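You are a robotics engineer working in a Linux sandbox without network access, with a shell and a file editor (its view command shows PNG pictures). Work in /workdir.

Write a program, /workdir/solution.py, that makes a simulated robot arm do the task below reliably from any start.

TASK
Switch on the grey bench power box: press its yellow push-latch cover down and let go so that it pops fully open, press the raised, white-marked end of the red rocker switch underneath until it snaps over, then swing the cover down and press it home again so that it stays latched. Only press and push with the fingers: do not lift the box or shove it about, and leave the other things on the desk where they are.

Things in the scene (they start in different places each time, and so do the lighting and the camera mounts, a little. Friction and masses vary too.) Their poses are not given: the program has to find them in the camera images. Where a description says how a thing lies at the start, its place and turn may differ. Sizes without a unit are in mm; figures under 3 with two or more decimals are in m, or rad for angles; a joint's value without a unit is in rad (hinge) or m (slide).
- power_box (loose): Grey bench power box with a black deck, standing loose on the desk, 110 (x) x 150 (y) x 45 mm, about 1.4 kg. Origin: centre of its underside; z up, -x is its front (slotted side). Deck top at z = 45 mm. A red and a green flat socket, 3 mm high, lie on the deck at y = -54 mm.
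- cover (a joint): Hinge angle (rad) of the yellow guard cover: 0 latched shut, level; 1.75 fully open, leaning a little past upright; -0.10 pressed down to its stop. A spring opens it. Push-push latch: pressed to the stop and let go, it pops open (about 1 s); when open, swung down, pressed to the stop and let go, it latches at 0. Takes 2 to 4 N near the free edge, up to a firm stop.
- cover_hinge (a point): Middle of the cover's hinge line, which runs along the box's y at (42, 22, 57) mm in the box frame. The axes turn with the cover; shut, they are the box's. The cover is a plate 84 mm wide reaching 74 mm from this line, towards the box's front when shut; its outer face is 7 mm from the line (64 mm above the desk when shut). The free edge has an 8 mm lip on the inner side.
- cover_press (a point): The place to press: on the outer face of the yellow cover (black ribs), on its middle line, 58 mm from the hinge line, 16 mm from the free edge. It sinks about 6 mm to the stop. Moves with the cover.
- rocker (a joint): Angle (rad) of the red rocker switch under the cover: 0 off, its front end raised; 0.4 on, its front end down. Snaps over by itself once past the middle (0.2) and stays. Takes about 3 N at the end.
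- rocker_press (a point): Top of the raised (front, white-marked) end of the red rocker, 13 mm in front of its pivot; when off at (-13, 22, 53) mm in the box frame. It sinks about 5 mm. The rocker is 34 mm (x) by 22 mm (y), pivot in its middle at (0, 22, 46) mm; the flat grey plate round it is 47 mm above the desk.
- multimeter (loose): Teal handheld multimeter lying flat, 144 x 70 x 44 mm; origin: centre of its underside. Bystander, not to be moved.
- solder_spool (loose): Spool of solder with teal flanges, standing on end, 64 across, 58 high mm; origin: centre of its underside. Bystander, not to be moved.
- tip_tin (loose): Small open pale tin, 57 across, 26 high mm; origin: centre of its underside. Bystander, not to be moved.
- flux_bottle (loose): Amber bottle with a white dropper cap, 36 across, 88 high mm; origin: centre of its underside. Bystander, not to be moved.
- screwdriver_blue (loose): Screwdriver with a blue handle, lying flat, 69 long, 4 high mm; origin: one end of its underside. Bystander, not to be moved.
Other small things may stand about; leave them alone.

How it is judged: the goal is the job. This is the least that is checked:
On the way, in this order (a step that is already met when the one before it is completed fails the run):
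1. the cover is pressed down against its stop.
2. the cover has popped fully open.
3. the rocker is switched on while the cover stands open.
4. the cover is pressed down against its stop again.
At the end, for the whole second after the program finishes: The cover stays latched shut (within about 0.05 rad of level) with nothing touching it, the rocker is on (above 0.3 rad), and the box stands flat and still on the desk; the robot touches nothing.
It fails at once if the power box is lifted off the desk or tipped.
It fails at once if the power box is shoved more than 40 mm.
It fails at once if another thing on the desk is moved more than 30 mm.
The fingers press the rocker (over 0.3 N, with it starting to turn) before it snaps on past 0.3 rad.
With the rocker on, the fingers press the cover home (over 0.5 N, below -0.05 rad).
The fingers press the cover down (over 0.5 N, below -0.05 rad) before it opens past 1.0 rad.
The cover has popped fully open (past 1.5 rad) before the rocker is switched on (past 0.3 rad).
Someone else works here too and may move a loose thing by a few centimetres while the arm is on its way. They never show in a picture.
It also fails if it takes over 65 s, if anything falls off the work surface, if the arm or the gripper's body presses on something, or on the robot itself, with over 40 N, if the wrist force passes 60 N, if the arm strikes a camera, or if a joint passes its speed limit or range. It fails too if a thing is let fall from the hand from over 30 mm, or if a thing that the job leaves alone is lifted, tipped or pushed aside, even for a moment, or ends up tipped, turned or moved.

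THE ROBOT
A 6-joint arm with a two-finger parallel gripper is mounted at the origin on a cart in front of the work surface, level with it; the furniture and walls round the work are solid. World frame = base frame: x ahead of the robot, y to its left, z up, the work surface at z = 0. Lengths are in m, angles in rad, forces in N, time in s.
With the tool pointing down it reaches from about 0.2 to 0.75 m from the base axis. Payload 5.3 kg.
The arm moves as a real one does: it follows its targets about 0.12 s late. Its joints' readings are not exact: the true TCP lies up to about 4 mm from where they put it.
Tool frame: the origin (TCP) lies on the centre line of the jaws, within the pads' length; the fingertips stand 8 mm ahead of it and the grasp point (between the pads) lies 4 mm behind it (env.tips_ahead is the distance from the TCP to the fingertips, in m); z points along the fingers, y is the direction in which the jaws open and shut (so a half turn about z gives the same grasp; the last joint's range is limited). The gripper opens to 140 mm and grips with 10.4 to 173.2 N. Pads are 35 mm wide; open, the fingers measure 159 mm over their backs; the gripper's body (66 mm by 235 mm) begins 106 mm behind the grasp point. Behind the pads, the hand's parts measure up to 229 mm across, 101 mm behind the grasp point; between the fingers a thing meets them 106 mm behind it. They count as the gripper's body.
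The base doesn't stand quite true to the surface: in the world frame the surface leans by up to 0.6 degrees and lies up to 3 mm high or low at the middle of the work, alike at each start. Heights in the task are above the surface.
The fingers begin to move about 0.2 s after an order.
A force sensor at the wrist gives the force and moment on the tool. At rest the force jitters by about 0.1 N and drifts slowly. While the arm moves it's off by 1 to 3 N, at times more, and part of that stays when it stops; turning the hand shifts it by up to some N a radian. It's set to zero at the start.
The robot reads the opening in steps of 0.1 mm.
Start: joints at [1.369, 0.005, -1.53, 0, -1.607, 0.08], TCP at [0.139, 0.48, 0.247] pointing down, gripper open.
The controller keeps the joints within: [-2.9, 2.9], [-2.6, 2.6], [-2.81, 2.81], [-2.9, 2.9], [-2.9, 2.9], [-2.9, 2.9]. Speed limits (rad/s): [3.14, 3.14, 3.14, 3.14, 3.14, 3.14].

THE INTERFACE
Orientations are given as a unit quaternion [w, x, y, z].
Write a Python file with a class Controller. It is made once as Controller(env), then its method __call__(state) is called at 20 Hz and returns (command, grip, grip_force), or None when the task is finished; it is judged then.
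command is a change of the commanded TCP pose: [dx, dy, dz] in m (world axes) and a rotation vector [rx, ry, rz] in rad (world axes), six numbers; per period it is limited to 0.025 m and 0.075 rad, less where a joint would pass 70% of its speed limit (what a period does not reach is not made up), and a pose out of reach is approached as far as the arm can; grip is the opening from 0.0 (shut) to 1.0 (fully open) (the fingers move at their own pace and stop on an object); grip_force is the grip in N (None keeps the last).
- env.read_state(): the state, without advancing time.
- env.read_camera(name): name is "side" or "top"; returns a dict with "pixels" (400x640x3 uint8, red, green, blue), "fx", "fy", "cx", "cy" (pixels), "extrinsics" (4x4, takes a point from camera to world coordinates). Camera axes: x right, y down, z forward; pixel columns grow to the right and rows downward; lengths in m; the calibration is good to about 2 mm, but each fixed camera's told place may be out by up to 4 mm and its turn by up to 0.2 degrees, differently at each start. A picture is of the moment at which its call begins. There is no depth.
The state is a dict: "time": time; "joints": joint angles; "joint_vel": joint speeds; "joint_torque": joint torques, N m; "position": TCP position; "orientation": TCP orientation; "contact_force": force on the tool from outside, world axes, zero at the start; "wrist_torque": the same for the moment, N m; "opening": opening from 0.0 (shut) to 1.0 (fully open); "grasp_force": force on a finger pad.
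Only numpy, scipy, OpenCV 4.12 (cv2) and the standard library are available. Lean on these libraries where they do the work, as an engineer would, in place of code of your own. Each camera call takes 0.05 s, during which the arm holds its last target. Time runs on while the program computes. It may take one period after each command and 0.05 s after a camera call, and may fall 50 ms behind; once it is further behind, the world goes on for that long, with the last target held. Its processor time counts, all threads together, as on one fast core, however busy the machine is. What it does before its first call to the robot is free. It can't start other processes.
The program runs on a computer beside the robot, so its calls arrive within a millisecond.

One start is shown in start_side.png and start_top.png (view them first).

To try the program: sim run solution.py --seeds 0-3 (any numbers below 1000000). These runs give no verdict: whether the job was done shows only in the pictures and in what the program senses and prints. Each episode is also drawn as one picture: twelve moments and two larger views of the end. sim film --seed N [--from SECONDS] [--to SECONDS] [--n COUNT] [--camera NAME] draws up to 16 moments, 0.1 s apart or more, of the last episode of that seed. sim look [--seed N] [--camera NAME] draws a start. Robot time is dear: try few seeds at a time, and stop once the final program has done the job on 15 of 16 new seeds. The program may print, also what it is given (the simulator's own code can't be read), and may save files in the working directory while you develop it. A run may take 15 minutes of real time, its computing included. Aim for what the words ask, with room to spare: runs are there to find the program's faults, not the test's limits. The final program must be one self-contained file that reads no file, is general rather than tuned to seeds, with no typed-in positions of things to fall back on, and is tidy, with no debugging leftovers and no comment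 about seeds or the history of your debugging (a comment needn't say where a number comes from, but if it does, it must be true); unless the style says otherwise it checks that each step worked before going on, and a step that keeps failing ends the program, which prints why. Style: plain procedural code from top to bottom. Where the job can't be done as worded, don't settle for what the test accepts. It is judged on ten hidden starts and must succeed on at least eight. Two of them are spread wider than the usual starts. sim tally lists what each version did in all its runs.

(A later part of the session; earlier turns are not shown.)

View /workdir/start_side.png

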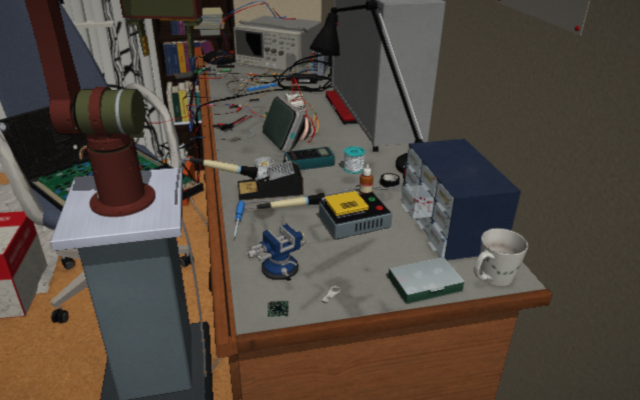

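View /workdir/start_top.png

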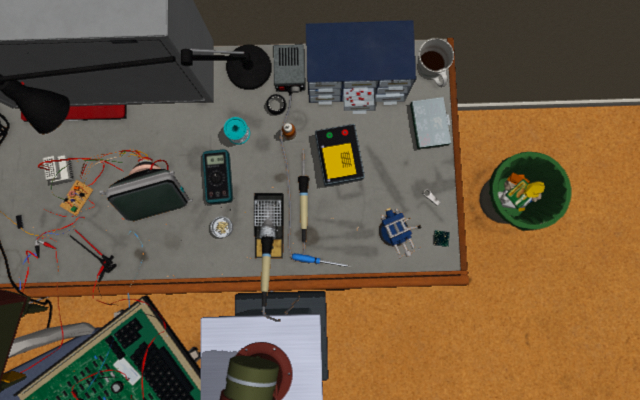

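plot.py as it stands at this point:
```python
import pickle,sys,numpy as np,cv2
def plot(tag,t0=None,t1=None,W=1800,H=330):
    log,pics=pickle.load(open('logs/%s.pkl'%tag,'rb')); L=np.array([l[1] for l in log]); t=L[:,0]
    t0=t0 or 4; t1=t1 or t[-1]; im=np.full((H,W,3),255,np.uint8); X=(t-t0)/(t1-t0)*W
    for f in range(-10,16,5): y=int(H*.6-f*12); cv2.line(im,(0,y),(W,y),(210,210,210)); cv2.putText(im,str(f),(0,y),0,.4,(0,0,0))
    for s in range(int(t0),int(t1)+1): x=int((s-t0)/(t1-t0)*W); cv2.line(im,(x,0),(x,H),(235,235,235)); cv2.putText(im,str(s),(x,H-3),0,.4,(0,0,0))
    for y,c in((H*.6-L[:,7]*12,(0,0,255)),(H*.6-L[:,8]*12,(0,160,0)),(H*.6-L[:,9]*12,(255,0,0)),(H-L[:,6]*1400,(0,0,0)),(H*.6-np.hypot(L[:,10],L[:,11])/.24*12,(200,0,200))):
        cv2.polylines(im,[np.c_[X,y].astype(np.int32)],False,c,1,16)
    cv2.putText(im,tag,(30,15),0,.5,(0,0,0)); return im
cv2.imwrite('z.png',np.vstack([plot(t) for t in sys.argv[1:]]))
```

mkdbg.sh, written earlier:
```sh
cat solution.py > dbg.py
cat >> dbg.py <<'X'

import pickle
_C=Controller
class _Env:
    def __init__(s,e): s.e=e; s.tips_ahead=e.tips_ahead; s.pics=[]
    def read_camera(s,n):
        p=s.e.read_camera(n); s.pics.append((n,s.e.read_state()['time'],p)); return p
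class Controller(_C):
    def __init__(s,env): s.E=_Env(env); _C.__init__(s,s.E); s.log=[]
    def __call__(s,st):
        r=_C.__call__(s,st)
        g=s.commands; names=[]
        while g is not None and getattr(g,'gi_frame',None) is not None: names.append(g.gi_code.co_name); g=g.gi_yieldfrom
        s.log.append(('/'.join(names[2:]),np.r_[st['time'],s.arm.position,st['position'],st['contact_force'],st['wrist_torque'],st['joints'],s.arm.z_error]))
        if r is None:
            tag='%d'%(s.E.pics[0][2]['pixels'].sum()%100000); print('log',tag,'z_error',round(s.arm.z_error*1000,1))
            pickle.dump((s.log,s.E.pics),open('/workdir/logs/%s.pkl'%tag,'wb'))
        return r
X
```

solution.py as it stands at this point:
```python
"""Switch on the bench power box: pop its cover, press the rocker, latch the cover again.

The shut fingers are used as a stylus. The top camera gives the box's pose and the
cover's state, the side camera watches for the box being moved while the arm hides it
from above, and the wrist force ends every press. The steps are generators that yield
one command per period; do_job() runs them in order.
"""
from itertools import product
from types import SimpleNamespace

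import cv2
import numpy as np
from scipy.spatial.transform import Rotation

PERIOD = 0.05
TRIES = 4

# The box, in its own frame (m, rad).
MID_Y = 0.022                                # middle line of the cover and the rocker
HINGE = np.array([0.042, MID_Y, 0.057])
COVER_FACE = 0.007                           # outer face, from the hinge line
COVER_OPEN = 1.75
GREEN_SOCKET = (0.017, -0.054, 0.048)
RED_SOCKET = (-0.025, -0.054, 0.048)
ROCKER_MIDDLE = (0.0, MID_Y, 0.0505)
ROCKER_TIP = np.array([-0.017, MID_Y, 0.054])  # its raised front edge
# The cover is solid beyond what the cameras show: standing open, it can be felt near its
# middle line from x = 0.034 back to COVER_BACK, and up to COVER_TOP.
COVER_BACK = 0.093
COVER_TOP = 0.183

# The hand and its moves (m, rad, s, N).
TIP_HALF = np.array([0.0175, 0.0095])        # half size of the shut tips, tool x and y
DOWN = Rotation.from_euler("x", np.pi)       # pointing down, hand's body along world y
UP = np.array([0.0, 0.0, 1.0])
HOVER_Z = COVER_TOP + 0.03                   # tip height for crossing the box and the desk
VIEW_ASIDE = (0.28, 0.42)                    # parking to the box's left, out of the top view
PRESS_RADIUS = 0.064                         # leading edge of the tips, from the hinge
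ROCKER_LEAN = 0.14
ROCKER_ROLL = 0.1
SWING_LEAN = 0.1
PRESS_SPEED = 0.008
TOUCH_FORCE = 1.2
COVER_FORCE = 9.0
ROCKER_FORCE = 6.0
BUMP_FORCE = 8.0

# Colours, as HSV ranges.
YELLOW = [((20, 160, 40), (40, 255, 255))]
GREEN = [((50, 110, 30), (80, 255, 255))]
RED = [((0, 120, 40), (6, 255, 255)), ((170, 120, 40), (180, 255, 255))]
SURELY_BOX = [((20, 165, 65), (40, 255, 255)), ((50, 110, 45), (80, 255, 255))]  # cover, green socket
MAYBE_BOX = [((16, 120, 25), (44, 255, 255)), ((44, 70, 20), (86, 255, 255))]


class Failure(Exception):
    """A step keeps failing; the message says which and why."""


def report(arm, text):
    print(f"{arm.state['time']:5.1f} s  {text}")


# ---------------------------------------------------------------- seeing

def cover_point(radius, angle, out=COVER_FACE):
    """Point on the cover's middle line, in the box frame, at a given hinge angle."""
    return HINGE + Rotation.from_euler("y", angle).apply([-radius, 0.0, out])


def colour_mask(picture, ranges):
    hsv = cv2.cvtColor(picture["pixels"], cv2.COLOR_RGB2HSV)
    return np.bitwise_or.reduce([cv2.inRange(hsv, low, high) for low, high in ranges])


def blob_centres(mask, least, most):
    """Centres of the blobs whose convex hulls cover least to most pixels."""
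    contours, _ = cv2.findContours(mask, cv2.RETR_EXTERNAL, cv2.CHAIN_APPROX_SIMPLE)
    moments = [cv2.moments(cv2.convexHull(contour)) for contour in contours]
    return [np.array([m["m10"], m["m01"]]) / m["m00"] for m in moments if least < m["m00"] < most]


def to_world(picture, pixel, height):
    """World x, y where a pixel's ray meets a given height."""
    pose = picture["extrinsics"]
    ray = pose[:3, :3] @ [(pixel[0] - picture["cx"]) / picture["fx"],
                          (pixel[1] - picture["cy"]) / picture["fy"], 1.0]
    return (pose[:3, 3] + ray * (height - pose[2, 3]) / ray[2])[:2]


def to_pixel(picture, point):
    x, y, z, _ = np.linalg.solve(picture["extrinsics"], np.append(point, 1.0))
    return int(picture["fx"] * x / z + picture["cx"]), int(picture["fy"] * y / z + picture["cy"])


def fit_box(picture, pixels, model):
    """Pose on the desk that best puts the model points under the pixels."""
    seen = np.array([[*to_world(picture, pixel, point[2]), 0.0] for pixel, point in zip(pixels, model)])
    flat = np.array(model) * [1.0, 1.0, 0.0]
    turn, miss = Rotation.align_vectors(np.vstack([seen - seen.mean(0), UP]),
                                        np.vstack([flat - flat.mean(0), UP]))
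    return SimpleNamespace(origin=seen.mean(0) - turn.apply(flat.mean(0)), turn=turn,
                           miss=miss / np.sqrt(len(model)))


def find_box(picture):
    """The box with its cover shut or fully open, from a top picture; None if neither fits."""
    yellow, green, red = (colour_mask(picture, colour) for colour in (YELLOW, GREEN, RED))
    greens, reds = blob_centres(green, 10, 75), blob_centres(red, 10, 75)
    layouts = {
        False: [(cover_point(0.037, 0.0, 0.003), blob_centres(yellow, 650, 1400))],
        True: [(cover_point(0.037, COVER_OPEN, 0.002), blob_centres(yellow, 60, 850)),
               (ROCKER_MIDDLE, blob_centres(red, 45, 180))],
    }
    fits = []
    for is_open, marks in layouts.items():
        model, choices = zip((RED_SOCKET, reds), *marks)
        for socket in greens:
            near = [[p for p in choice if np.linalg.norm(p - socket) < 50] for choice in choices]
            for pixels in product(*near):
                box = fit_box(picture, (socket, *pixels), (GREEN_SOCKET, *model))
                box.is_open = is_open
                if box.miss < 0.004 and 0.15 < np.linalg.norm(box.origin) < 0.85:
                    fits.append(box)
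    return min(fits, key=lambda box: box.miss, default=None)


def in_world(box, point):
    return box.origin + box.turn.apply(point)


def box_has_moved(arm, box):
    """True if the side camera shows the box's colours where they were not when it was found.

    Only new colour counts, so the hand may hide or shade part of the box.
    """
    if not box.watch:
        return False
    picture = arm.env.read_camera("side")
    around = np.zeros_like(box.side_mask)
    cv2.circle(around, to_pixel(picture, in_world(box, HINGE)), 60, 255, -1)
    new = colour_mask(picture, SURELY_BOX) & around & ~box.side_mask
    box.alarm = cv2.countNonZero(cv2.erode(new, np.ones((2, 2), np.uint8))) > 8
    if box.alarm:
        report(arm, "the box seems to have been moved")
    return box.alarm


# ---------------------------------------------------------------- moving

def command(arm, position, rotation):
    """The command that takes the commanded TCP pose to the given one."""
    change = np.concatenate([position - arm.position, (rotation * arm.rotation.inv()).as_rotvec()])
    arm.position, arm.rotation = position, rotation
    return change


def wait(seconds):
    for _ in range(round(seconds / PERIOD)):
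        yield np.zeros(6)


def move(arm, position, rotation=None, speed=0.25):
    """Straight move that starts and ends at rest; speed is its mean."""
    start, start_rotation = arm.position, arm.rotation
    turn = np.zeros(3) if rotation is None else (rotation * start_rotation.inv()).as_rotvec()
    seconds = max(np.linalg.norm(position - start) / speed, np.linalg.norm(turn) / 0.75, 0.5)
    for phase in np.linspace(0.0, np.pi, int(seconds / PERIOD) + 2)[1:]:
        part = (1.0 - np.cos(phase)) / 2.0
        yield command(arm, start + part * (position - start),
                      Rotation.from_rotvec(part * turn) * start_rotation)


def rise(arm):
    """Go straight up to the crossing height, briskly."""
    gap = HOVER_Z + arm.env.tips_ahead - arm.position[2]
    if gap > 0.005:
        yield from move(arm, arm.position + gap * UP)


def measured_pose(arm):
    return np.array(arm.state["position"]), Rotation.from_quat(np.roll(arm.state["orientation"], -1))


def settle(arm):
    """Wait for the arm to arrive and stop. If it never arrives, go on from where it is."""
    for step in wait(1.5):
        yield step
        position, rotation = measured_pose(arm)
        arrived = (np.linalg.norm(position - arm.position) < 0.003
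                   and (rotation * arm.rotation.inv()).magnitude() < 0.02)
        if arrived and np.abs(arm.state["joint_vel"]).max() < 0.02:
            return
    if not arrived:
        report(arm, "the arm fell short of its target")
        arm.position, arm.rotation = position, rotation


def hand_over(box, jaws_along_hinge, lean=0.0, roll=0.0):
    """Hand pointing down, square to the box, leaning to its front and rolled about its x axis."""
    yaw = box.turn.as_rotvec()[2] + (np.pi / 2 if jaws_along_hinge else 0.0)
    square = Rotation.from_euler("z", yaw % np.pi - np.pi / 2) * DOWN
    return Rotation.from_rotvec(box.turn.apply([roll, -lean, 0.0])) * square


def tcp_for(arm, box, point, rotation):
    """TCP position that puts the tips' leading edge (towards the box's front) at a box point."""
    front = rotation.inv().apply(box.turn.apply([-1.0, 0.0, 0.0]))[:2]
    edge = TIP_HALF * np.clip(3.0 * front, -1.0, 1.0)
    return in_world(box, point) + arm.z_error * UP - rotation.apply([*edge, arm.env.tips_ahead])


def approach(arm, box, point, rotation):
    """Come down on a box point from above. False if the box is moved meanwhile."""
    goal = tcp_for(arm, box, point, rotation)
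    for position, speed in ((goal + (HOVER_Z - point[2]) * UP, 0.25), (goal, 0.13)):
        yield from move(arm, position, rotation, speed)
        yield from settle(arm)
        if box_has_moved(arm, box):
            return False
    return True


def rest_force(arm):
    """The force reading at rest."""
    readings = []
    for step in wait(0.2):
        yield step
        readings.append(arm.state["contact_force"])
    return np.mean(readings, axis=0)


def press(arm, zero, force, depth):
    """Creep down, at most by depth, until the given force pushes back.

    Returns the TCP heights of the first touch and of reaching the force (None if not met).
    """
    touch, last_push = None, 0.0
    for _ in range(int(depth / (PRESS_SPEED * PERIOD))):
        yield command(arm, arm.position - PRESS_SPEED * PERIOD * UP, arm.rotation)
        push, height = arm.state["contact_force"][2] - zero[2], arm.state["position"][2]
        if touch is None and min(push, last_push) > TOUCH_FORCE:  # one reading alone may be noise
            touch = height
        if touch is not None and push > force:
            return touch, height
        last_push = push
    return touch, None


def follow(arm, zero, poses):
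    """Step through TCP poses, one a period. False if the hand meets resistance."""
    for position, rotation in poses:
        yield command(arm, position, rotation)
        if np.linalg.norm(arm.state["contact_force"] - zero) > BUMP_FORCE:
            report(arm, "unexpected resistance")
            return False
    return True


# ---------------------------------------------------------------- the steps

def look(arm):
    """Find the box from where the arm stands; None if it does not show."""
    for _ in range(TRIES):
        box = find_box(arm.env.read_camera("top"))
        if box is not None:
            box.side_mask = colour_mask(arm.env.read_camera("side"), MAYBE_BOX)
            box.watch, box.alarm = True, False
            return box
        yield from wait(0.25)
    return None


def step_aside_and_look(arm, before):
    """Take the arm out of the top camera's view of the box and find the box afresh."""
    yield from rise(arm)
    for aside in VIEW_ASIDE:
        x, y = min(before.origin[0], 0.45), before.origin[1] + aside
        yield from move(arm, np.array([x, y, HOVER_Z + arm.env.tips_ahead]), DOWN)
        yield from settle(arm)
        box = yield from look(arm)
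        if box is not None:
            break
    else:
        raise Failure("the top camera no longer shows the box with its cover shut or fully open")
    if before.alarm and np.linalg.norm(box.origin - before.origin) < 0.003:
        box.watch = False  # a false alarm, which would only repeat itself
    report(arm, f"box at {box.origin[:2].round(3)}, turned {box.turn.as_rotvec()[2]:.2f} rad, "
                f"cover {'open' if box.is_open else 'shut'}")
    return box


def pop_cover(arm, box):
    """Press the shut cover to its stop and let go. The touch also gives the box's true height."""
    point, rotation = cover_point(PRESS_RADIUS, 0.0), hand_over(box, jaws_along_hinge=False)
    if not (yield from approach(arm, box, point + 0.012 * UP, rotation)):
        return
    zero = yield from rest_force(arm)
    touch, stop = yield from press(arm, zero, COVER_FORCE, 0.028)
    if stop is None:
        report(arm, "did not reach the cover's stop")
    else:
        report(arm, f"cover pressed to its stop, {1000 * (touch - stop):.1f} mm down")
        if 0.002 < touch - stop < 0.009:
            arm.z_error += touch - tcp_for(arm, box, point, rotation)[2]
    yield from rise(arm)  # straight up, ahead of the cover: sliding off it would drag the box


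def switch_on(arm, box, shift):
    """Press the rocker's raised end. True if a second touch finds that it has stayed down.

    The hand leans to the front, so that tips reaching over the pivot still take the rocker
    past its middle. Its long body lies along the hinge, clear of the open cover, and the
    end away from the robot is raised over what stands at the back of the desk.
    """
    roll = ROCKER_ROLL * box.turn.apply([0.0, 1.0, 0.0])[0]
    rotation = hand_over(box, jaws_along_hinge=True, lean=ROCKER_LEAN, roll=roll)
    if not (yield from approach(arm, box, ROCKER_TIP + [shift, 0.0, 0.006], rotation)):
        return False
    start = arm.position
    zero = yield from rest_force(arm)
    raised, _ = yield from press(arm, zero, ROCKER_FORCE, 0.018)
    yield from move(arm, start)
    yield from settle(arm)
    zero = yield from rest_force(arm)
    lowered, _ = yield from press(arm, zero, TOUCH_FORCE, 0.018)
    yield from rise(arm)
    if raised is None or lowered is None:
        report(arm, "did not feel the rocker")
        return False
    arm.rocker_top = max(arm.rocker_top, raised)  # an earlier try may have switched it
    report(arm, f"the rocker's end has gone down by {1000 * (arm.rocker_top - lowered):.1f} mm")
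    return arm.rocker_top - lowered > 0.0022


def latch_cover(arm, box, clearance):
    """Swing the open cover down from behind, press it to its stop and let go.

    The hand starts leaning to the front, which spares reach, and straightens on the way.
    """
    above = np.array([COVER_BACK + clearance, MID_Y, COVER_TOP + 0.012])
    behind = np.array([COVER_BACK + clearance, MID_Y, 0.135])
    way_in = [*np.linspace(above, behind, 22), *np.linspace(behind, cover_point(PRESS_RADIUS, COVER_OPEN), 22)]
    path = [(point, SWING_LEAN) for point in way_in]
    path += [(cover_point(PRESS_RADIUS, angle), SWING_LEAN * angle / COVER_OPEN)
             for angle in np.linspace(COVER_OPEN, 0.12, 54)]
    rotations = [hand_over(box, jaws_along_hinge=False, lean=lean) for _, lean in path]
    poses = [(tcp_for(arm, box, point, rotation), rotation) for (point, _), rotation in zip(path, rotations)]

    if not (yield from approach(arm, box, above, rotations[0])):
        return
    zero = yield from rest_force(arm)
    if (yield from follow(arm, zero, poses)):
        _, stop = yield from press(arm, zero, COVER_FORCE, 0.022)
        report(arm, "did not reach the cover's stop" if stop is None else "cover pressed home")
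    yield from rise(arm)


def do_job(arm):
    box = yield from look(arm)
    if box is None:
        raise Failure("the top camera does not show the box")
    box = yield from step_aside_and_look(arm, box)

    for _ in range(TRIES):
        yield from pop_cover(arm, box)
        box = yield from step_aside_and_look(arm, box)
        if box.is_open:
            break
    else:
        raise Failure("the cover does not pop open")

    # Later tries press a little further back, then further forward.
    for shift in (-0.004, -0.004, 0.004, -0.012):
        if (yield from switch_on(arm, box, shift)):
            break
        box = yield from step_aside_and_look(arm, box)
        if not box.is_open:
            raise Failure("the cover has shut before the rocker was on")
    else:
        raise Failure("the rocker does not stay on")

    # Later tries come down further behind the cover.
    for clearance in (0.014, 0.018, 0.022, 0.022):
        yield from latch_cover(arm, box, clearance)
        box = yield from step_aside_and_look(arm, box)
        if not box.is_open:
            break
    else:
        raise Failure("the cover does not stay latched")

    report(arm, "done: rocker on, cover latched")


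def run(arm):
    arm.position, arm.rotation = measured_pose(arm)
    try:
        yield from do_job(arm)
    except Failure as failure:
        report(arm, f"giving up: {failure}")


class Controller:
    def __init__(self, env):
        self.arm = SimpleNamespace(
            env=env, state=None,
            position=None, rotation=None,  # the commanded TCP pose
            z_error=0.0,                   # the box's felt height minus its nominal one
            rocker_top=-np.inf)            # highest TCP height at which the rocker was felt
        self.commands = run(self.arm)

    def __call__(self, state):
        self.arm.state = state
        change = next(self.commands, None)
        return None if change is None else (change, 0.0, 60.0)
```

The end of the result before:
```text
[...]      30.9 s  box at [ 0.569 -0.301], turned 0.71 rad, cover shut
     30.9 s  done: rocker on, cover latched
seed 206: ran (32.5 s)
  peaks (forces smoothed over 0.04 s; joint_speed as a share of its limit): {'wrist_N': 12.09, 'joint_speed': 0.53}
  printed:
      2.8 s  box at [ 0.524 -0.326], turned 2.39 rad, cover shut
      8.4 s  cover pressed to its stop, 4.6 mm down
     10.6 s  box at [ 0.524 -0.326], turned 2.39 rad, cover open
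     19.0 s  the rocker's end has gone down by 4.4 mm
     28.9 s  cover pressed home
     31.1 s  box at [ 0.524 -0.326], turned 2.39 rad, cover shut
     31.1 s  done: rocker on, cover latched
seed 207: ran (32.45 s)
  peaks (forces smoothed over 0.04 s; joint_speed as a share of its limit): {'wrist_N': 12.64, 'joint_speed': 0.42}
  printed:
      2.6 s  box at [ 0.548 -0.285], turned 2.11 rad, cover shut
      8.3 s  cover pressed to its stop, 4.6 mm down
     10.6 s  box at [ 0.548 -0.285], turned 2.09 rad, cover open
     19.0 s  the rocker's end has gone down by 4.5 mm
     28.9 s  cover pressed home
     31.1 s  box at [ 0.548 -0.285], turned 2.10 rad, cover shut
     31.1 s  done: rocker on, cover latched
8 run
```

```bash
cd /workdir; python3 - <<'E'
import re
s=open('solution.py').read()
def rep(a,b):
    global s
    assert s.count(a)==1,a
    s=s.replace(a,b)
def repf(name,new):
    global s
    s,n=re.subn(r'def %s\(.*?\n\n\n'%name,lambda m:new.strip('\n')+'\n\n\n',s,count=1,flags=re.S); assert n==1
rep('''PRESS_RADIUS =''','''X_LIMIT = 0.69                               # beyond this, tall furniture leaves the tips no room
OFF_CENTRE = -0.042                          # sideways shift that takes the tips past that solid middle
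PRESS_RADIUS =''')
rep("takes the tips past that solid middle","clears the cover's unseen part")
repf('latch_cover','''
def swing_poses(arm, box, clearance):
    """TCP poses from above and behind the open cover until it is nearly shut.

    The tips follow the cover's middle line if there is room behind it, and else one side,
    where they can come down right behind the plate. The hand starts leaning to the front,
    which spares reach, and straightens on the way.
    """
    x, shift = COVER_BACK + clearance, 0.0
    if in_world(box, [x, MID_Y, 0.0])[0] > X_LIMIT:
        x, shift = cover_point(PRESS_RADIUS, COVER_OPEN)[0] + 0.004 + clearance, OFF_CENTRE
        report(arm, "little room behind the cover: closing it by its side")
    angles = np.linspace(COVER_OPEN, 0.12, 54)
    arc = [cover_point(PRESS_RADIUS, angle) + [0.0, shift, 0.0] for angle in angles]
    behind = arc[0] + (x - arc[0][0]) * np.array([1.0, 0.0, 0.3])
    above = np.append(behind[:2], COVER_TOP + 0.012)
    way_in = [*np.linspace(above, behind, 24), *np.linspace(behind, arc[0], 22)]
    leans = [SWING_LEAN] * len(way_in) + list(SWING_LEAN * angles / COVER_OPEN)
    rotations = [hand_over(box, jaws_along_hinge=False, lean=lean) for lean in leans]
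    return [(tcp_for(arm, box, point, rotation), rotation) for point, rotation in zip(way_in + arc, rotations)]


def latch_cover(arm, box, clearance):
    """Swing the open cover down from behind, press it to its stop and let go."""
    poses = swing_poses(arm, box, clearance)
    if not (yield from approach(arm, box, *poses[0])):
        return
    zero = yield from rest_force(arm)
    if (yield from follow(arm, zero, poses)):
        _, stop = yield from press(arm, zero, COVER_FORCE, 0.022)
        report(arm, "did not reach the cover's stop" if stop is None else "cover pressed home")
    yield from rise(arm)
''')
repf('approach','''
def approach(arm, box, goal, rotation):
    """Come down on a TCP pose from above. False if the box is moved meanwhile."""
    above = np.append(goal[:2], HOVER_Z + arm.env.tips_ahead)
    for position, speed in ((above, 0.25), (goal, 0.13)):
        yield from move(arm, position, rotation, speed)
        yield from settle(arm)
        if box_has_moved(arm, box):
            return False
    return True
''')
rep('''    point, rotation = cover_point(PRESS_RADIUS, 0.0), hand_over(box, jaws_along_hinge=False)
    if not (yield from approach(arm, box, point + 0.012 * UP, rotation)):
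''','''    rotation = hand_over(box, jaws_along_hinge=False)
    on_cover = tcp_for(arm, box, cover_point(PRESS_RADIUS, 0.0), rotation)
    if not (yield from approach(arm, box, on_cover + 0.012 * UP, rotation)):
''')
rep('touch - tcp_for(arm, box, point, rotation)[2]','touch - on_cover[2]')
rep('''    if not (yield from approach(arm, box, ROCKER_TIP + [shift, 0.0, 0.006], rotation)):
        return False
    start = arm.position
''','''    start = tcp_for(arm, box, ROCKER_TIP + [shift, 0.0, 0.006], rotation)
    if not (yield from approach(arm, box, start, rotation)):
        return False
''')
open('solution.py','w').write(s)
E
sh mkdbg.sh; sed 's/^X_LIMIT = 0.69/X_LIMIT = 0.0/' dbg.py > side.py; sim run side.py --seeds 101,11,100 | grep -v drawn;  python3 plot.py $(ls -t logs | head -3 | sed 's/.pkl//')
```

View /workdir/z.png

```text
seed 101: ran (34.7 s)
  peaks (forces smoothed over 0.04 s; joint_speed as a share of its limit): {'wrist_N': 13.36, 'joint_speed': 0.49}
  printed:
      2.7 s  box at [ 0.597 -0.307], turned -0.11 rad, cover shut
      9.1 s  cover pressed to its stop, 4.5 mm down
     11.9 s  box at [ 0.598 -0.307], turned -0.12 rad, cover open
     20.1 s  the rocker's end has gone down by 4.5 mm
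     20.1 s  little room behind the cover: closing it by its side
     30.4 s  cover pressed home
     33.3 s  box at [ 0.597 -0.307], turned -0.11 rad, cover shut
     33.3 s  done: rocker on, cover latched
    log 48509 z_error -1.6
seed 11: ran (32.1 s)
  peaks (forces smoothed over 0.04 s; joint_speed as a share of its limit): {'wrist_N': 13.32, 'joint_speed': 0.4}
  printed:
      2.6 s  box at [ 0.562 -0.281], turned -2.49 rad, cover shut
      8.2 s  cover pressed to its stop, 4.0 mm down
     10.4 s  box at [ 0.562 -0.281], turned -2.49 rad, cover open
     18.6 s  the rocker's end has gone down by 3.7 mm
     18.6 s  little room behind the cover: closing it by its side
     28.6 s  cover pressed home
     30.7 s  box at [ 0.562 -0.281], turned -2.49 rad, cover shut
     30.7 s  done: rocker on, cover latched
    log 49071 z_error -1.5
seed 100: ran (32.85 s)
  peaks (forces smoothed over 0.04 s; joint_speed as a share of its limit): {'wrist_N': 12.1, 'joint_speed': 0.6}
  printed:
      2.8 s  box at [ 0.538 -0.334], turned 0.91 rad, cover shut
      8.4 s  cover pressed to its stop, 5.5 mm down
     10.4 s  box at [ 0.539 -0.334], turned 0.88 rad, cover open
     19.0 s  the rocker's end has gone down by 5.2 mm
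     19.0 s  little room behind the cover: closing it by its side
     29.4 s  cover pressed home
     31.4 s  box at [ 0.538 -0.334], turned 0.91 rad, cover shut
     31.4 s  done: rocker on, cover latched
    log 15351 z_error -0.8
3 run
```

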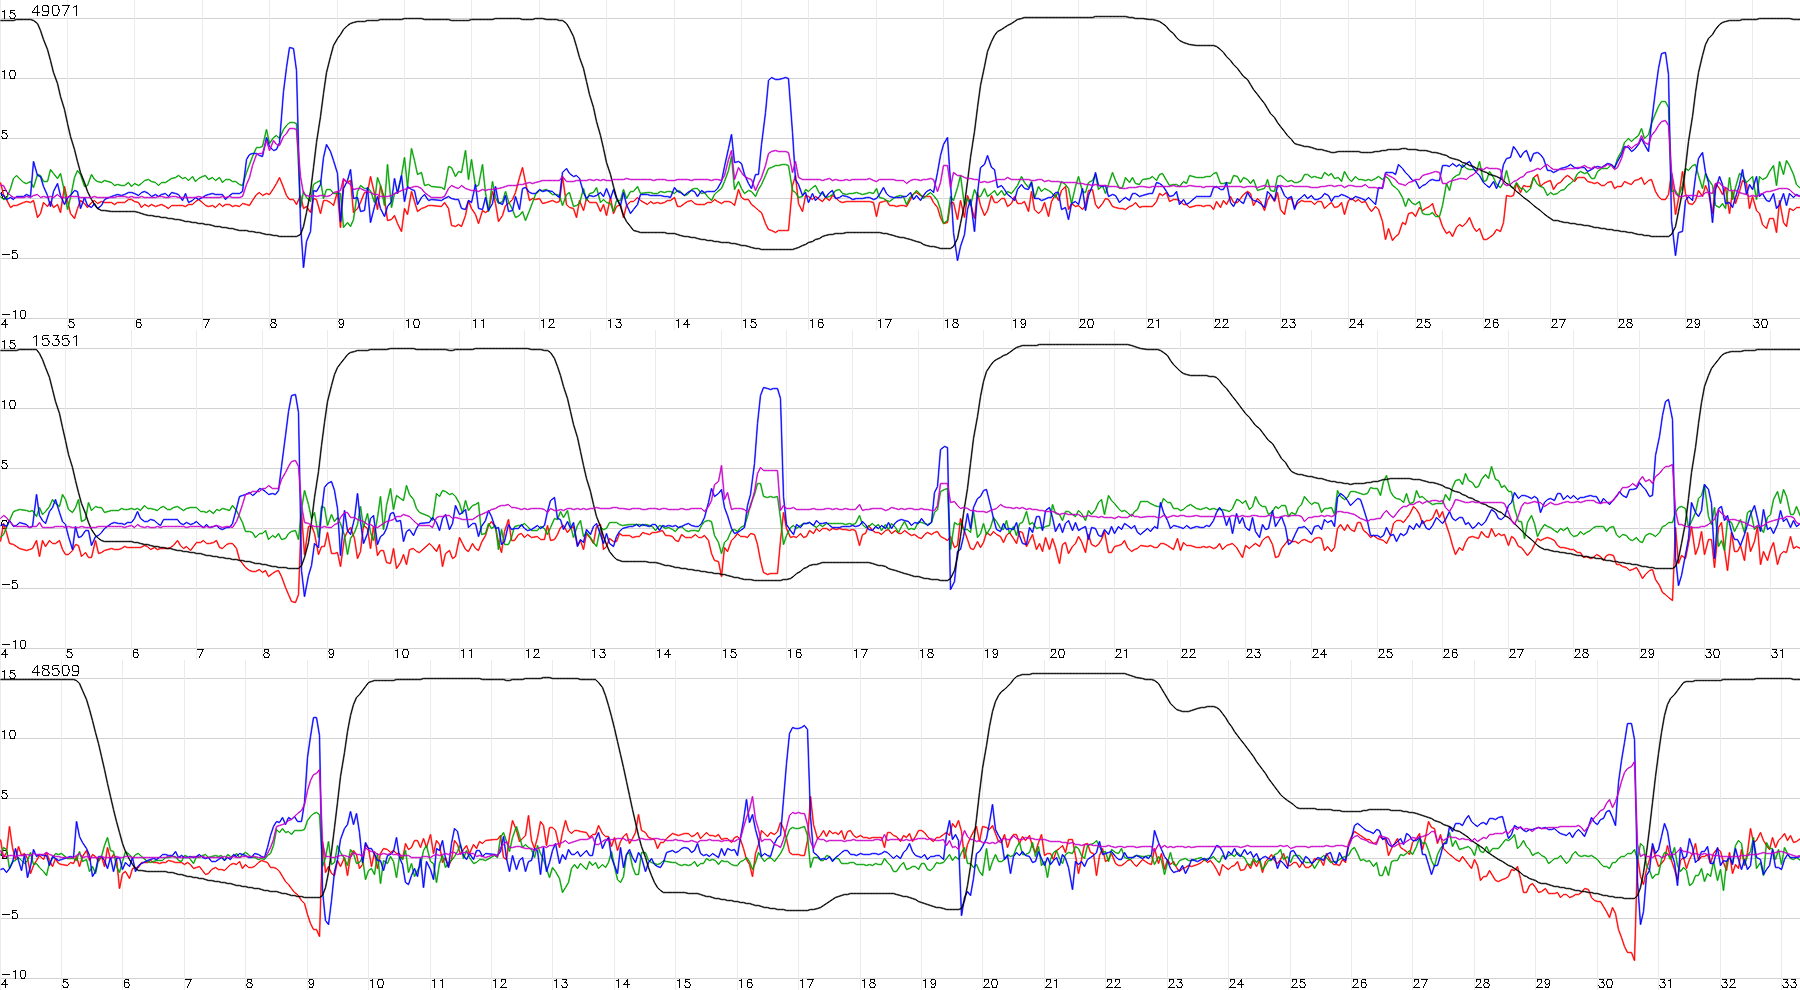

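```bash
cd /workdir; python3 -m pyflakes solution.py 2>/dev/null; sed -n '15,58p;128,232p' solution.py; sim run solution.py --seeds 300-307 > a.txt; grep -v drawn a.txt | cut -c1-140 | sed 's/peaks.*limit)://'
```

```text
PERIOD = 0.05
TRIES = 4

# The box, in its own frame (m, rad).
MID_Y = 0.022                                # middle line of the cover and the rocker
HINGE = np.array([0.042, MID_Y, 0.057])
COVER_FACE = 0.007                           # outer face, from the hinge line
COVER_OPEN = 1.75
GREEN_SOCKET = (0.017, -0.054, 0.048)
RED_SOCKET = (-0.025, -0.054, 0.048)
ROCKER_MIDDLE = (0.0, MID_Y, 0.0505)
ROCKER_TIP = np.array([-0.017, MID_Y, 0.054])  # its raised front edge
# The cover is solid beyond what the cameras show: standing open, it can be felt near its
# middle line from x = 0.034 back to COVER_BACK, and up to COVER_TOP.
COVER_BACK = 0.093
COVER_TOP = 0.183

# The hand and its moves (m, rad, s, N).
TIP_HALF = np.array([0.0175, 0.0095])        # half size of the shut tips, tool x and y
DOWN = Rotation.from_euler("x", np.pi)       # pointing down, hand's body along world y
UP = np.array([0.0, 0.0, 1.0])
HOVER_Z = COVER_TOP + 0.03                   # tip height for crossing the box and the desk
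VIEW_ASIDE = (0.28, 0.42)                    # parking to the box's left, out of the top view
X_LIMIT = 0.69                               # beyond this, tall furniture leaves the tips no room
OFF_CENTRE = -0.042                          # sideways shift that clears the cover's unseen part
PRESS_RADIUS = 0.064                         # leading edge of the tips, from the hinge
ROCKER_LEAN = 0.14
ROCKER_ROLL = 0.1
SWING_LEAN = 0.1
PRESS_SPEED = 0.008
TOUCH_FORCE = 1.2
COVER_FORCE = 9.0
ROCKER_FORCE = 6.0
BUMP_FORCE = 8.0

# Colours, as HSV ranges.
YELLOW = [((20, 160, 40), (40, 255, 255))]
GREEN = [((50, 110, 30), (80, 255, 255))]
RED = [((0, 120, 40), (6, 255, 255)), ((170, 120, 40), (180, 255, 255))]
SURELY_BOX = [((20, 165, 65), (40, 255, 255)), ((50, 110, 45), (80, 255, 255))]  # cover, green socket
MAYBE_BOX = [((16, 120, 25), (44, 255, 255)), ((44, 70, 20), (86, 255, 255))]


class Failure(Exception):


def in_world(box, point):
    return box.origin + box.turn.apply(point)


def box_has_moved(arm, box):
    """True if the side camera shows the box's colours where they were not when it was found.

    Only new colour counts, so the hand may hide or shade part of the box.
    """
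    if not box.watch:
        return False
    picture = arm.env.read_camera("side")
    around = np.zeros_like(box.side_mask)
    cv2.circle(around, to_pixel(picture, in_world(box, HINGE)), 60, 255, -1)
    new = colour_mask(picture, SURELY_BOX) & around & ~box.side_mask
    box.alarm = cv2.countNonZero(cv2.erode(new, np.ones((2, 2), np.uint8))) > 8
    if box.alarm:
        report(arm, "the box seems to have been moved")
    return box.alarm


# ---------------------------------------------------------------- moving

def command(arm, position, rotation):
    """The command that takes the commanded TCP pose to the given one."""
    change = np.concatenate([position - arm.position, (rotation * arm.rotation.inv()).as_rotvec()])
    arm.position, arm.rotation = position, rotation
    return change


def wait(seconds):
    for _ in range(round(seconds / PERIOD)):
        yield np.zeros(6)


def move(arm, position, rotation=None, speed=0.25):
    """Straight move that starts and ends at rest; speed is its mean."""
    start, start_rotation = arm.position, arm.rotation
    turn = np.zeros(3) if rotation is None else (rotation * start_rotation.inv()).as_rotvec()
    seconds = max(np.linalg.norm(position - start) / speed, np.linalg.norm(turn) / 0.75, 0.5)
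    for phase in np.linspace(0.0, np.pi, int(seconds / PERIOD) + 2)[1:]:
        part = (1.0 - np.cos(phase)) / 2.0
        yield command(arm, start + part * (position - start),
                      Rotation.from_rotvec(part * turn) * start_rotation)


def rise(arm):
    """Go straight up to the crossing height, briskly."""
    gap = HOVER_Z + arm.env.tips_ahead - arm.position[2]
    if gap > 0.005:
        yield from move(arm, arm.position + gap * UP)


def measured_pose(arm):
    return np.array(arm.state["position"]), Rotation.from_quat(np.roll(arm.state["orientation"], -1))


def settle(arm):
    """Wait for the arm to arrive and stop. If it never arrives, go on from where it is."""
    for step in wait(1.5):
        yield step
        position, rotation = measured_pose(arm)
        arrived = (np.linalg.norm(position - arm.position) < 0.003
                   and (rotation * arm.rotation.inv()).magnitude() < 0.02)
        if arrived and np.abs(arm.state["joint_vel"]).max() < 0.02:
            return
    if not arrived:
        report(arm, "the arm fell short of its target")
        arm.position, arm.rotation = position, rotation


def hand_over(box, jaws_along_hinge, lean=0.0, roll=0.0):
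    """Hand pointing down, square to the box, leaning to its front and rolled about its x axis."""
    yaw = box.turn.as_rotvec()[2] + (np.pi / 2 if jaws_along_hinge else 0.0)
    square = Rotation.from_euler("z", yaw % np.pi - np.pi / 2) * DOWN
    return Rotation.from_rotvec(box.turn.apply([roll, -lean, 0.0])) * square


def tcp_for(arm, box, point, rotation):
    """TCP position that puts the tips' leading edge (towards the box's front) at a box point."""
    front = rotation.inv().apply(box.turn.apply([-1.0, 0.0, 0.0]))[:2]
    edge = TIP_HALF * np.clip(3.0 * front, -1.0, 1.0)
    return in_world(box, point) + arm.z_error * UP - rotation.apply([*edge, arm.env.tips_ahead])


def approach(arm, box, goal, rotation):
    """Come down on a TCP pose from above. False if the box is moved meanwhile."""
    above = np.append(goal[:2], HOVER_Z + arm.env.tips_ahead)
    for position, speed in ((above, 0.25), (goal, 0.13)):
        yield from move(arm, position, rotation, speed)
        yield from settle(arm)
        if box_has_moved(arm, box):
            return False
    return True


def rest_force(arm):
    """The force reading at rest."""
    readings = []
    for step in wait(0.2):
        yield step
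        readings.append(arm.state["contact_force"])
    return np.mean(readings, axis=0)
seed 300: ran (32.1 s)
   {'wrist_N': 12.79, 'joint_speed': 0.56}
  printed:
      2.7 s  box at [ 0.541 -0.305], turned 0.76 rad, cover shut
      8.2 s  cover pressed to its stop, 5.0 mm down
     10.2 s  box at [ 0.542 -0.305], turned 0.73 rad, cover open
     18.5 s  the rocker's end has gone down by 4.5 mm
     28.7 s  cover pressed home
     30.7 s  box at [ 0.541 -0.305], turned 0.76 rad, cover shut
     30.7 s  done: rocker on, cover latched
seed 301: ran (33.45 s)
   {'wrist_N': 11.76, 'joint_speed': 0.34}
  printed:
      2.5 s  box at [ 0.528 -0.264], turned -2.91 rad, cover shut
      8.6 s  cover pressed to its stop, 4.1 mm down
     11.2 s  box at [ 0.528 -0.265], turned -2.89 rad, cover open
     19.4 s  the rocker's end has gone down by 4.4 mm
     29.4 s  cover pressed home
     32.0 s  box at [ 0.528 -0.264], turned -2.90 rad, cover shut
     32.0 s  done: rocker on, cover latched
seed 302: ran (31.9 s)
   {'wrist_N': 14.71, 'joint_speed': 0.5}
  printed:
      2.6 s  box at [ 0.556 -0.28 ], turned -0.86 rad, cover shut
      8.2 s  cover pressed to its stop, 4.2 mm down
     10.2 s  box at [ 0.556 -0.28 ], turned -0.86 rad, cover open
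     18.3 s  the rocker's end has gone down by 4.7 mm
     28.4 s  cover pressed home
     30.5 s  box at [ 0.556 -0.28 ], turned -0.86 rad, cover shut
     30.5 s  done: rocker on, cover latched
seed 303: ran (32.75 s)
   {'wrist_N': 13.24, 'joint_speed': 0.54}
  printed:
      3.0 s  box at [ 0.501 -0.385], turned 1.26 rad, cover shut
      8.5 s  cover pressed to its stop, 4.7 mm down
     10.5 s  box at [ 0.502 -0.384], turned 1.24 rad, cover open
     19.1 s  the rocker's end has gone down by 4.4 mm
     29.4 s  cover pressed home
     31.4 s  box at [ 0.501 -0.385], turned 1.25 rad, cover shut
     31.4 s  done: rocker on, cover latched
seed 304: ran (32.65 s)
   {'wrist_N': 12.88, 'joint_speed': 0.55}
  printed:
      2.5 s  box at [ 0.556 -0.259], turned -0.63 rad, cover shut
      8.2 s  cover pressed to its stop, 5.2 mm down
     10.4 s  box at [ 0.556 -0.259], turned -0.64 rad, cover open
     18.8 s  the rocker's end has gone down by 4.8 mm
     29.1 s  cover pressed home
     31.2 s  box at [ 0.556 -0.259], turned -0.64 rad, cover shut
     31.2 s  done: rocker on, cover latched
seed 305: ran (32.5 s)
   {'wrist_N': 12.87, 'joint_speed': 0.52}
  printed:
      2.8 s  box at [ 0.556 -0.314], turned -0.78 rad, cover shut
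      8.3 s  cover pressed to its stop, 4.9 mm down
     10.4 s  box at [ 0.556 -0.314], turned -0.78 rad, cover open
     18.8 s  the rocker's end has gone down by 5.3 mm
     29.0 s  cover pressed home
     31.1 s  box at [ 0.556 -0.314], turned -0.78 rad, cover shut
     31.1 s  done: rocker on, cover latched
seed 306: ran (32.1 s)
   {'wrist_N': 13.64, 'joint_speed': 0.49}
  printed:
      2.5 s  box at [ 0.425 -0.249], turned -1.65 rad, cover shut
      7.8 s  cover pressed to its stop, 4.7 mm down
      9.7 s  box at [ 0.425 -0.25 ], turned -1.65 rad, cover open
     18.7 s  the rocker's end has gone down by 4.8 mm
     28.8 s  cover pressed home
     30.7 s  box at [ 0.425 -0.249], turned -1.65 rad, cover shut
     30.7 s  done: rocker on, cover latched
seed 307: ran (32.9 s)
   {'wrist_N': 14.23, 'joint_speed': 0.41}
  printed:
      2.6 s  box at [ 0.549 -0.298], turned 0.43 rad, cover shut
      8.4 s  cover pressed to its stop, 4.5 mm down
     10.8 s  box at [ 0.549 -0.298], turned 0.42 rad, cover open
     18.9 s  the rocker's end has gone down by 4.5 mm
     29.1 s  cover pressed home
     31.5 s  box at [ 0.549 -0.298], turned 0.43 rad, cover shut
     31.5 s  done: rocker on, cover latched
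8 run
```

```bash
cd /workdir; sim run solution.py --seeds 308-315 > b.txt; grep -v drawn b.txt | cut -c1-140 | sed 's/peaks.*limit)://'; sim tally; python3 - <<'E'
import cv2,glob,numpy as np
T=[]
for s in range(300,316):
    im=cv2.imread(glob.glob('pics/film_*_%d.png'%s)[0]); 
    a=im[60:200,100:290]; z=im[510:650,1000:1190]
    T.append(cv2.resize(np.hstack([a,z]),None,fx=1.25,fy=1.25,interpolation=cv2.INTER_CUBIC))
    T[-1]=np.vstack([T[-1],cv2.resize(im[760:1000,150:480],(T[-1].shape[1],260))])
cv2.imwrite('z.png',np.vstack([np.hstack(T[i:i+4]) for i in range(0,16,4)]))
E
```

View /workdir/z.png

```text
seed 308: ran (32.9 s)
   {'wrist_N': 12.83, 'joint_speed': 0.46}
  printed:
      2.8 s  box at [ 0.55  -0.326], turned -1.79 rad, cover shut
      8.4 s  cover pressed to its stop, 4.4 mm down
     10.4 s  box at [ 0.55  -0.326], turned -1.79 rad, cover open
     19.2 s  the rocker's end has gone down by 4.8 mm
     29.4 s  cover pressed home
     31.5 s  box at [ 0.55  -0.326], turned -1.79 rad, cover shut
     31.5 s  done: rocker on, cover latched
seed 309: ran (34.15 s)
   {'wrist_N': 12.23, 'joint_speed': 0.54}
  printed:
      2.6 s  box at [ 0.568 -0.281], turned 2.72 rad, cover shut
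      8.7 s  cover pressed to its stop, 5.6 mm down
     11.2 s  box at [ 0.568 -0.282], turned 2.73 rad, cover open
     20.1 s  the rocker's end has gone down by 5.2 mm
     30.3 s  cover pressed home
     32.8 s  box at [ 0.568 -0.282], turned 2.72 rad, cover shut
     32.8 s  done: rocker on, cover latched
seed 310: ran (33.85 s)
   {'wrist_N': 14.69, 'joint_speed': 0.39}
  printed:
      2.5 s  box at [ 0.5   -0.218], turned 0.13 rad, cover shut
      8.6 s  cover pressed to its stop, 4.9 mm down
     11.3 s  box at [ 0.501 -0.218], turned 0.12 rad, cover open
     19.5 s  the rocker's end has gone down by 4.7 mm
     29.7 s  cover pressed home
     32.5 s  box at [ 0.5   -0.218], turned 0.13 rad, cover shut
     32.5 s  done: rocker on, cover latched
seed 311: ran (32.4 s)
   {'wrist_N': 11.56, 'joint_speed': 0.48}
  printed:
      2.5 s  box at [ 0.487 -0.243], turned -1.87 rad, cover shut
      8.0 s  cover pressed to its stop, 5.0 mm down
     10.0 s  box at [ 0.487 -0.243], turned -1.86 rad, cover open
     18.9 s  the rocker's end has gone down by 5.0 mm
     29.0 s  cover pressed home
     31.0 s  box at [ 0.487 -0.243], turned -1.86 rad, cover shut
     31.0 s  done: rocker on, cover latched
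seed 312: ran (34.5 s)
   {'wrist_N': 12.68, 'joint_speed': 0.41}
  printed:
      2.8 s  box at [ 0.492 -0.338], turned 0.16 rad, cover shut
      9.0 s  cover pressed to its stop, 5.3 mm down
     11.7 s  box at [ 0.492 -0.338], turned 0.16 rad, cover open
     20.2 s  the rocker's end has gone down by 5.2 mm
     30.4 s  cover pressed home
     33.1 s  box at [ 0.492 -0.338], turned 0.16 rad, cover shut
     33.1 s  done: rocker on, cover latched
seed 313: ran (32.3 s)
   {'wrist_N': 12.08, 'joint_speed': 0.53}
  printed:
      2.5 s  box at [ 0.466 -0.261], turned -2.25 rad, cover shut
      8.1 s  cover pressed to its stop, 5.2 mm down
     10.1 s  box at [ 0.467 -0.262], turned -2.24 rad, cover open
     18.7 s  the rocker's end has gone down by 5.3 mm
     28.9 s  cover pressed home
     30.9 s  box at [ 0.466 -0.262], turned -2.25 rad, cover shut
     30.9 s  done: rocker on, cover latched
seed 314: ran (32.25 s)
   {'wrist_N': 12.81, 'joint_speed': 0.57}
  printed:
      2.5 s  box at [ 0.479 -0.256], turned 1.32 rad, cover shut
      7.8 s  cover pressed to its stop, 4.9 mm down
      9.8 s  box at [ 0.48  -0.256], turned 1.31 rad, cover open
     18.7 s  the rocker's end has gone down by 4.8 mm
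     28.9 s  cover pressed home
     30.9 s  box at [ 0.479 -0.256], turned 1.32 rad, cover shut
     30.9 s  done: rocker on, cover latched
seed 315: ran (31.8 s)
   {'wrist_N': 13.78, 'joint_speed': 0.47}
  printed:
      2.5 s  box at [ 0.444 -0.214], turned -1.62 rad, cover shut
      7.7 s  cover pressed to its stop, 4.3 mm down
      9.6 s  box at [ 0.444 -0.215], turned -1.61 rad, cover open
     18.4 s  the rocker's end has gone down by 4.0 mm
     28.4 s  cover pressed home
     30.4 s  box at [ 0.444 -0.214], turned -1.62 rad, cover shut
     30.4 s  done: rocker on, cover latched
8 run
versions 1-1: 2 runs
version 2, e1.py: 1 runs, on seeds 1; peak wrist force 14 N, highest fall 0 mm, largest shift of a thing to be left alone 57 mm
version 3, dbg.py: 2 runs, on seeds 1-2; peak wrist force 37 N, highest fall 0 mm, largest shift of a thing to be left alone 126 mm
version 4, probe.py: 1 runs, on seeds 1; peak wrist force 15 N, highest fall 0 mm, largest shift of a thing to be left alone 4 mm
version 5, probe.py: 1 runs, on seeds 7; peak wrist force 14 N, highest fall 0 mm, largest shift of a thing to be left alone 1 mm
version 6, dbg.py: 3 runs, on seeds 1-3; peak wrist force 14 N, highest fall 0 mm, largest shift of a thing to be left alone 0 mm
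version 7, dbg.py: 5 runs, on seeds 5,11,15,20,30; peak wrist force 14 N, highest fall 0 mm, largest shift of a thing to be left alone 0 mm
version 8, inject.py: 1 runs, on seeds 40; peak wrist force 15 N, highest fall 0 mm, largest shift of a thing to be left alone 0 mm
version 9, solution.py: 8 runs, on seeds 100-107; peak wrist force 14 N, highest fall 0 mm, largest shift of a thing to be left alone 1 mm
version 10, dbg.py: 2 runs, on seeds 101-102; peak wrist force 14 N, highest fall 0 mm, largest shift of a thing to be left alone 0 mm
version 11, solution.py: 8 runs, on seeds 200-207; peak wrist force 14 N, highest fall 0 mm, largest shift of a thing to be left alone 0 mm
version 12, side.py: 3 runs, on seeds 11,100-101; peak wrist force 13 N, highest fall 0 mm, largest shift of a thing to be left alone 0 mm
version 13, solution.py as it stands: 16 runs, on seeds 300-315; peak wrist force 15 N, highest fall 0 mm, largest shift of a thing to be left alone 0 mm
```

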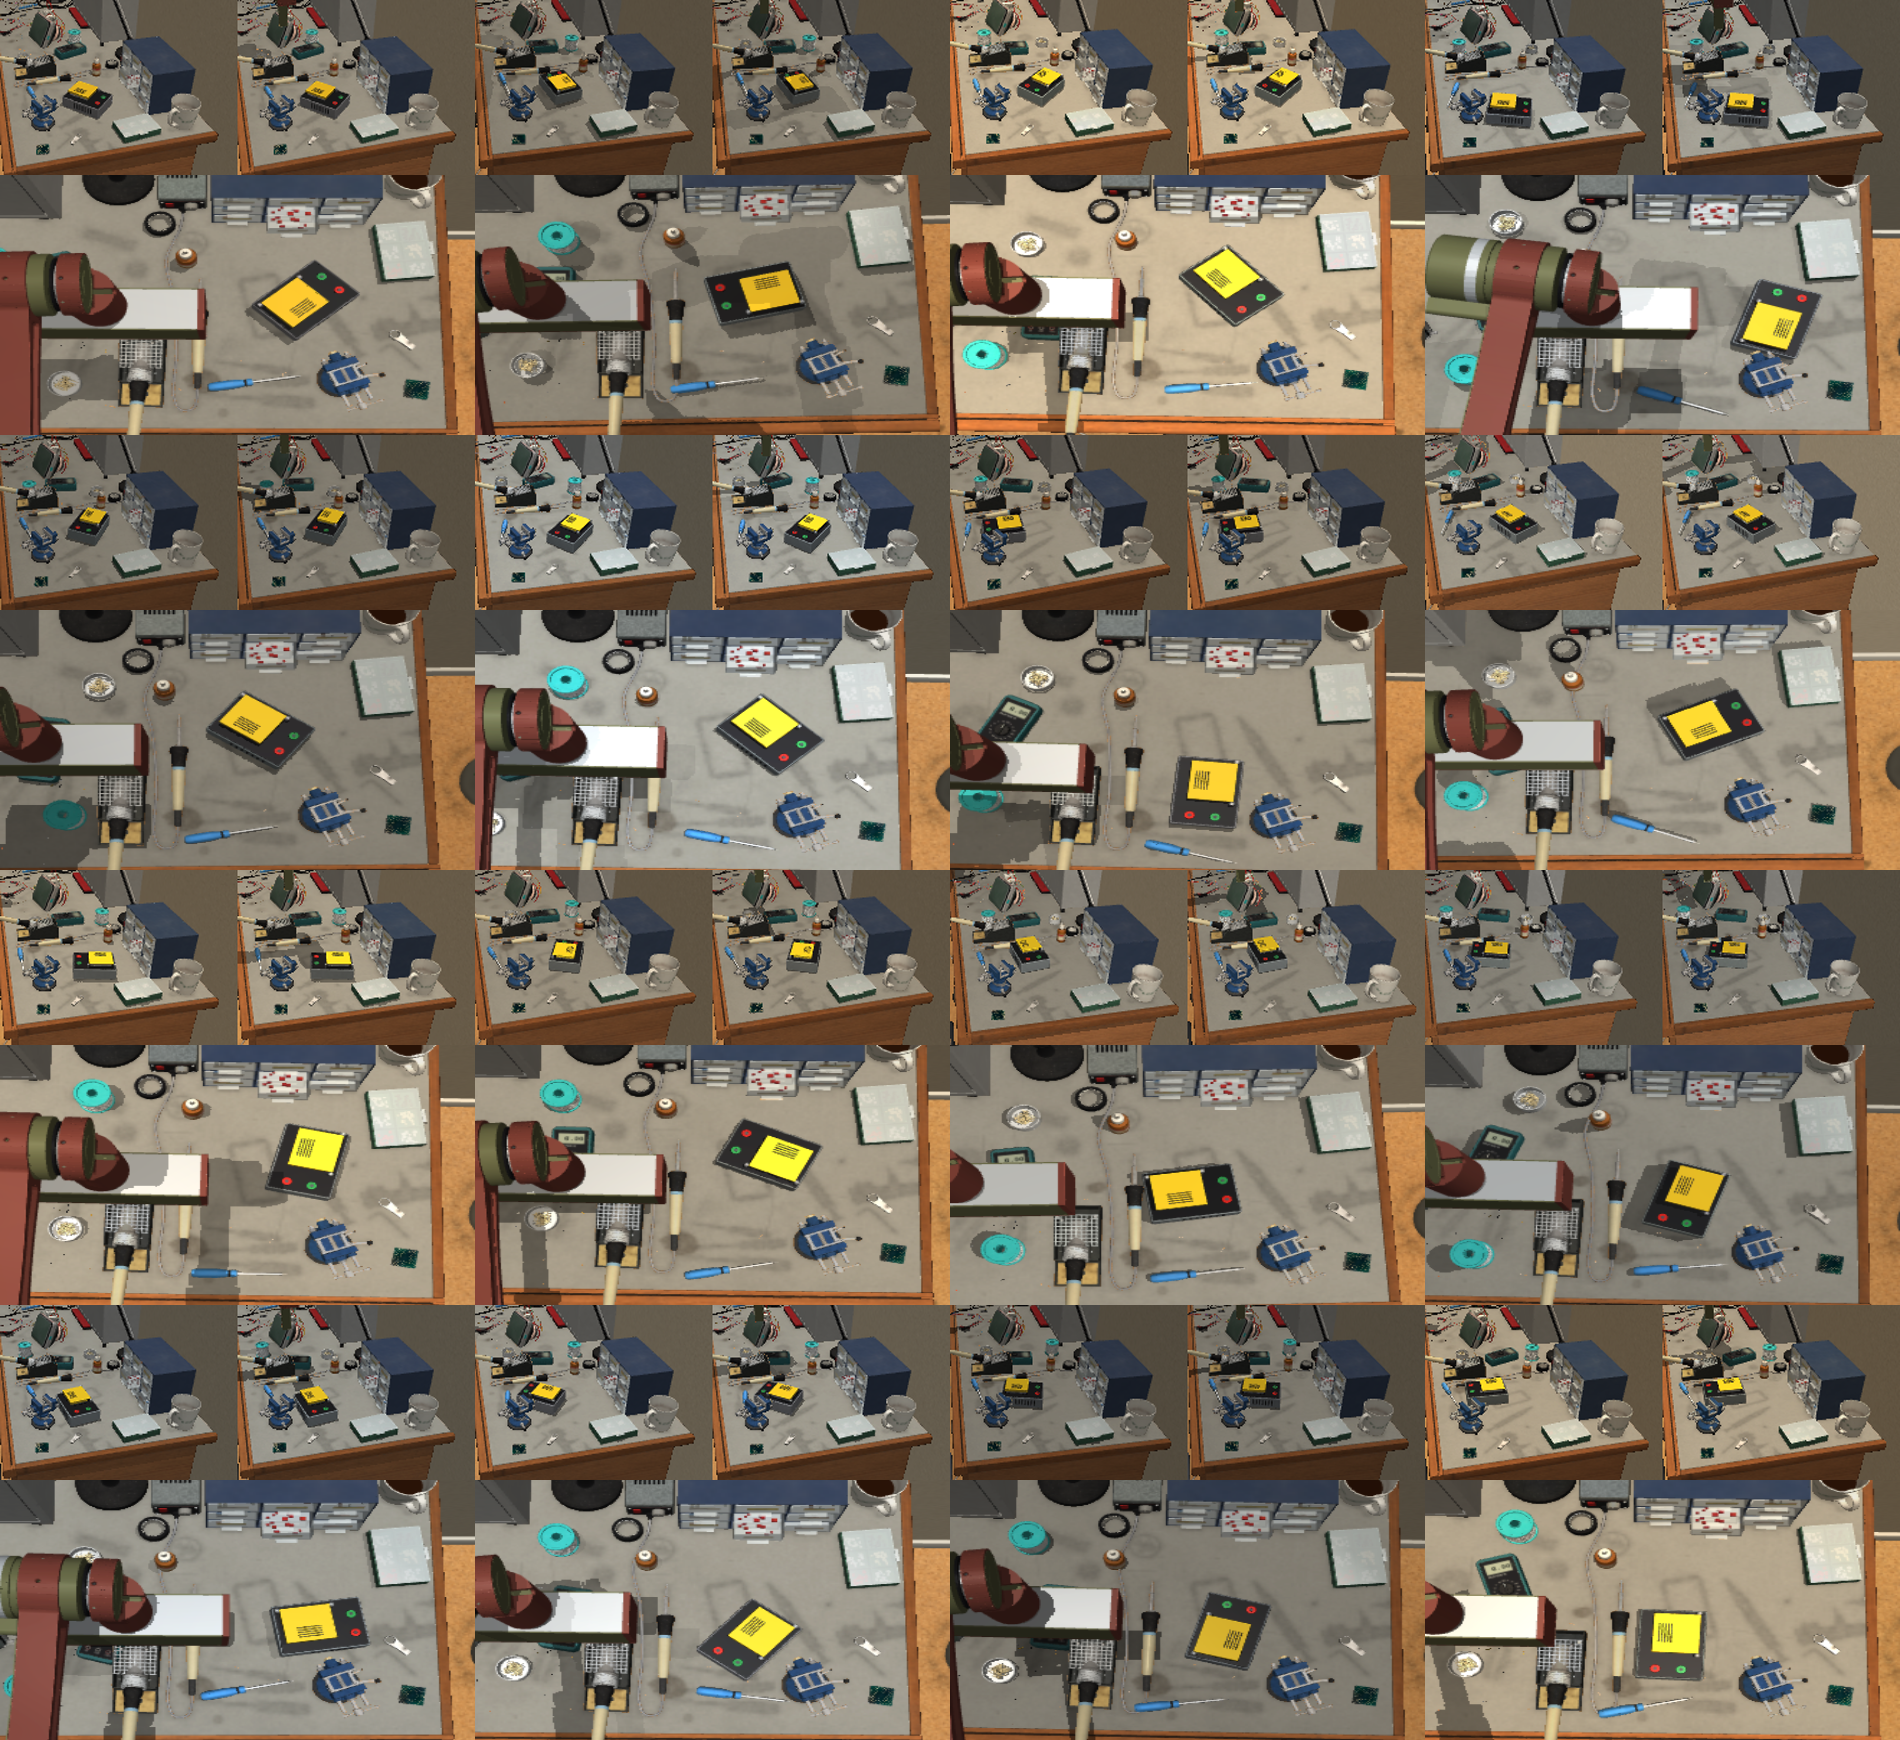

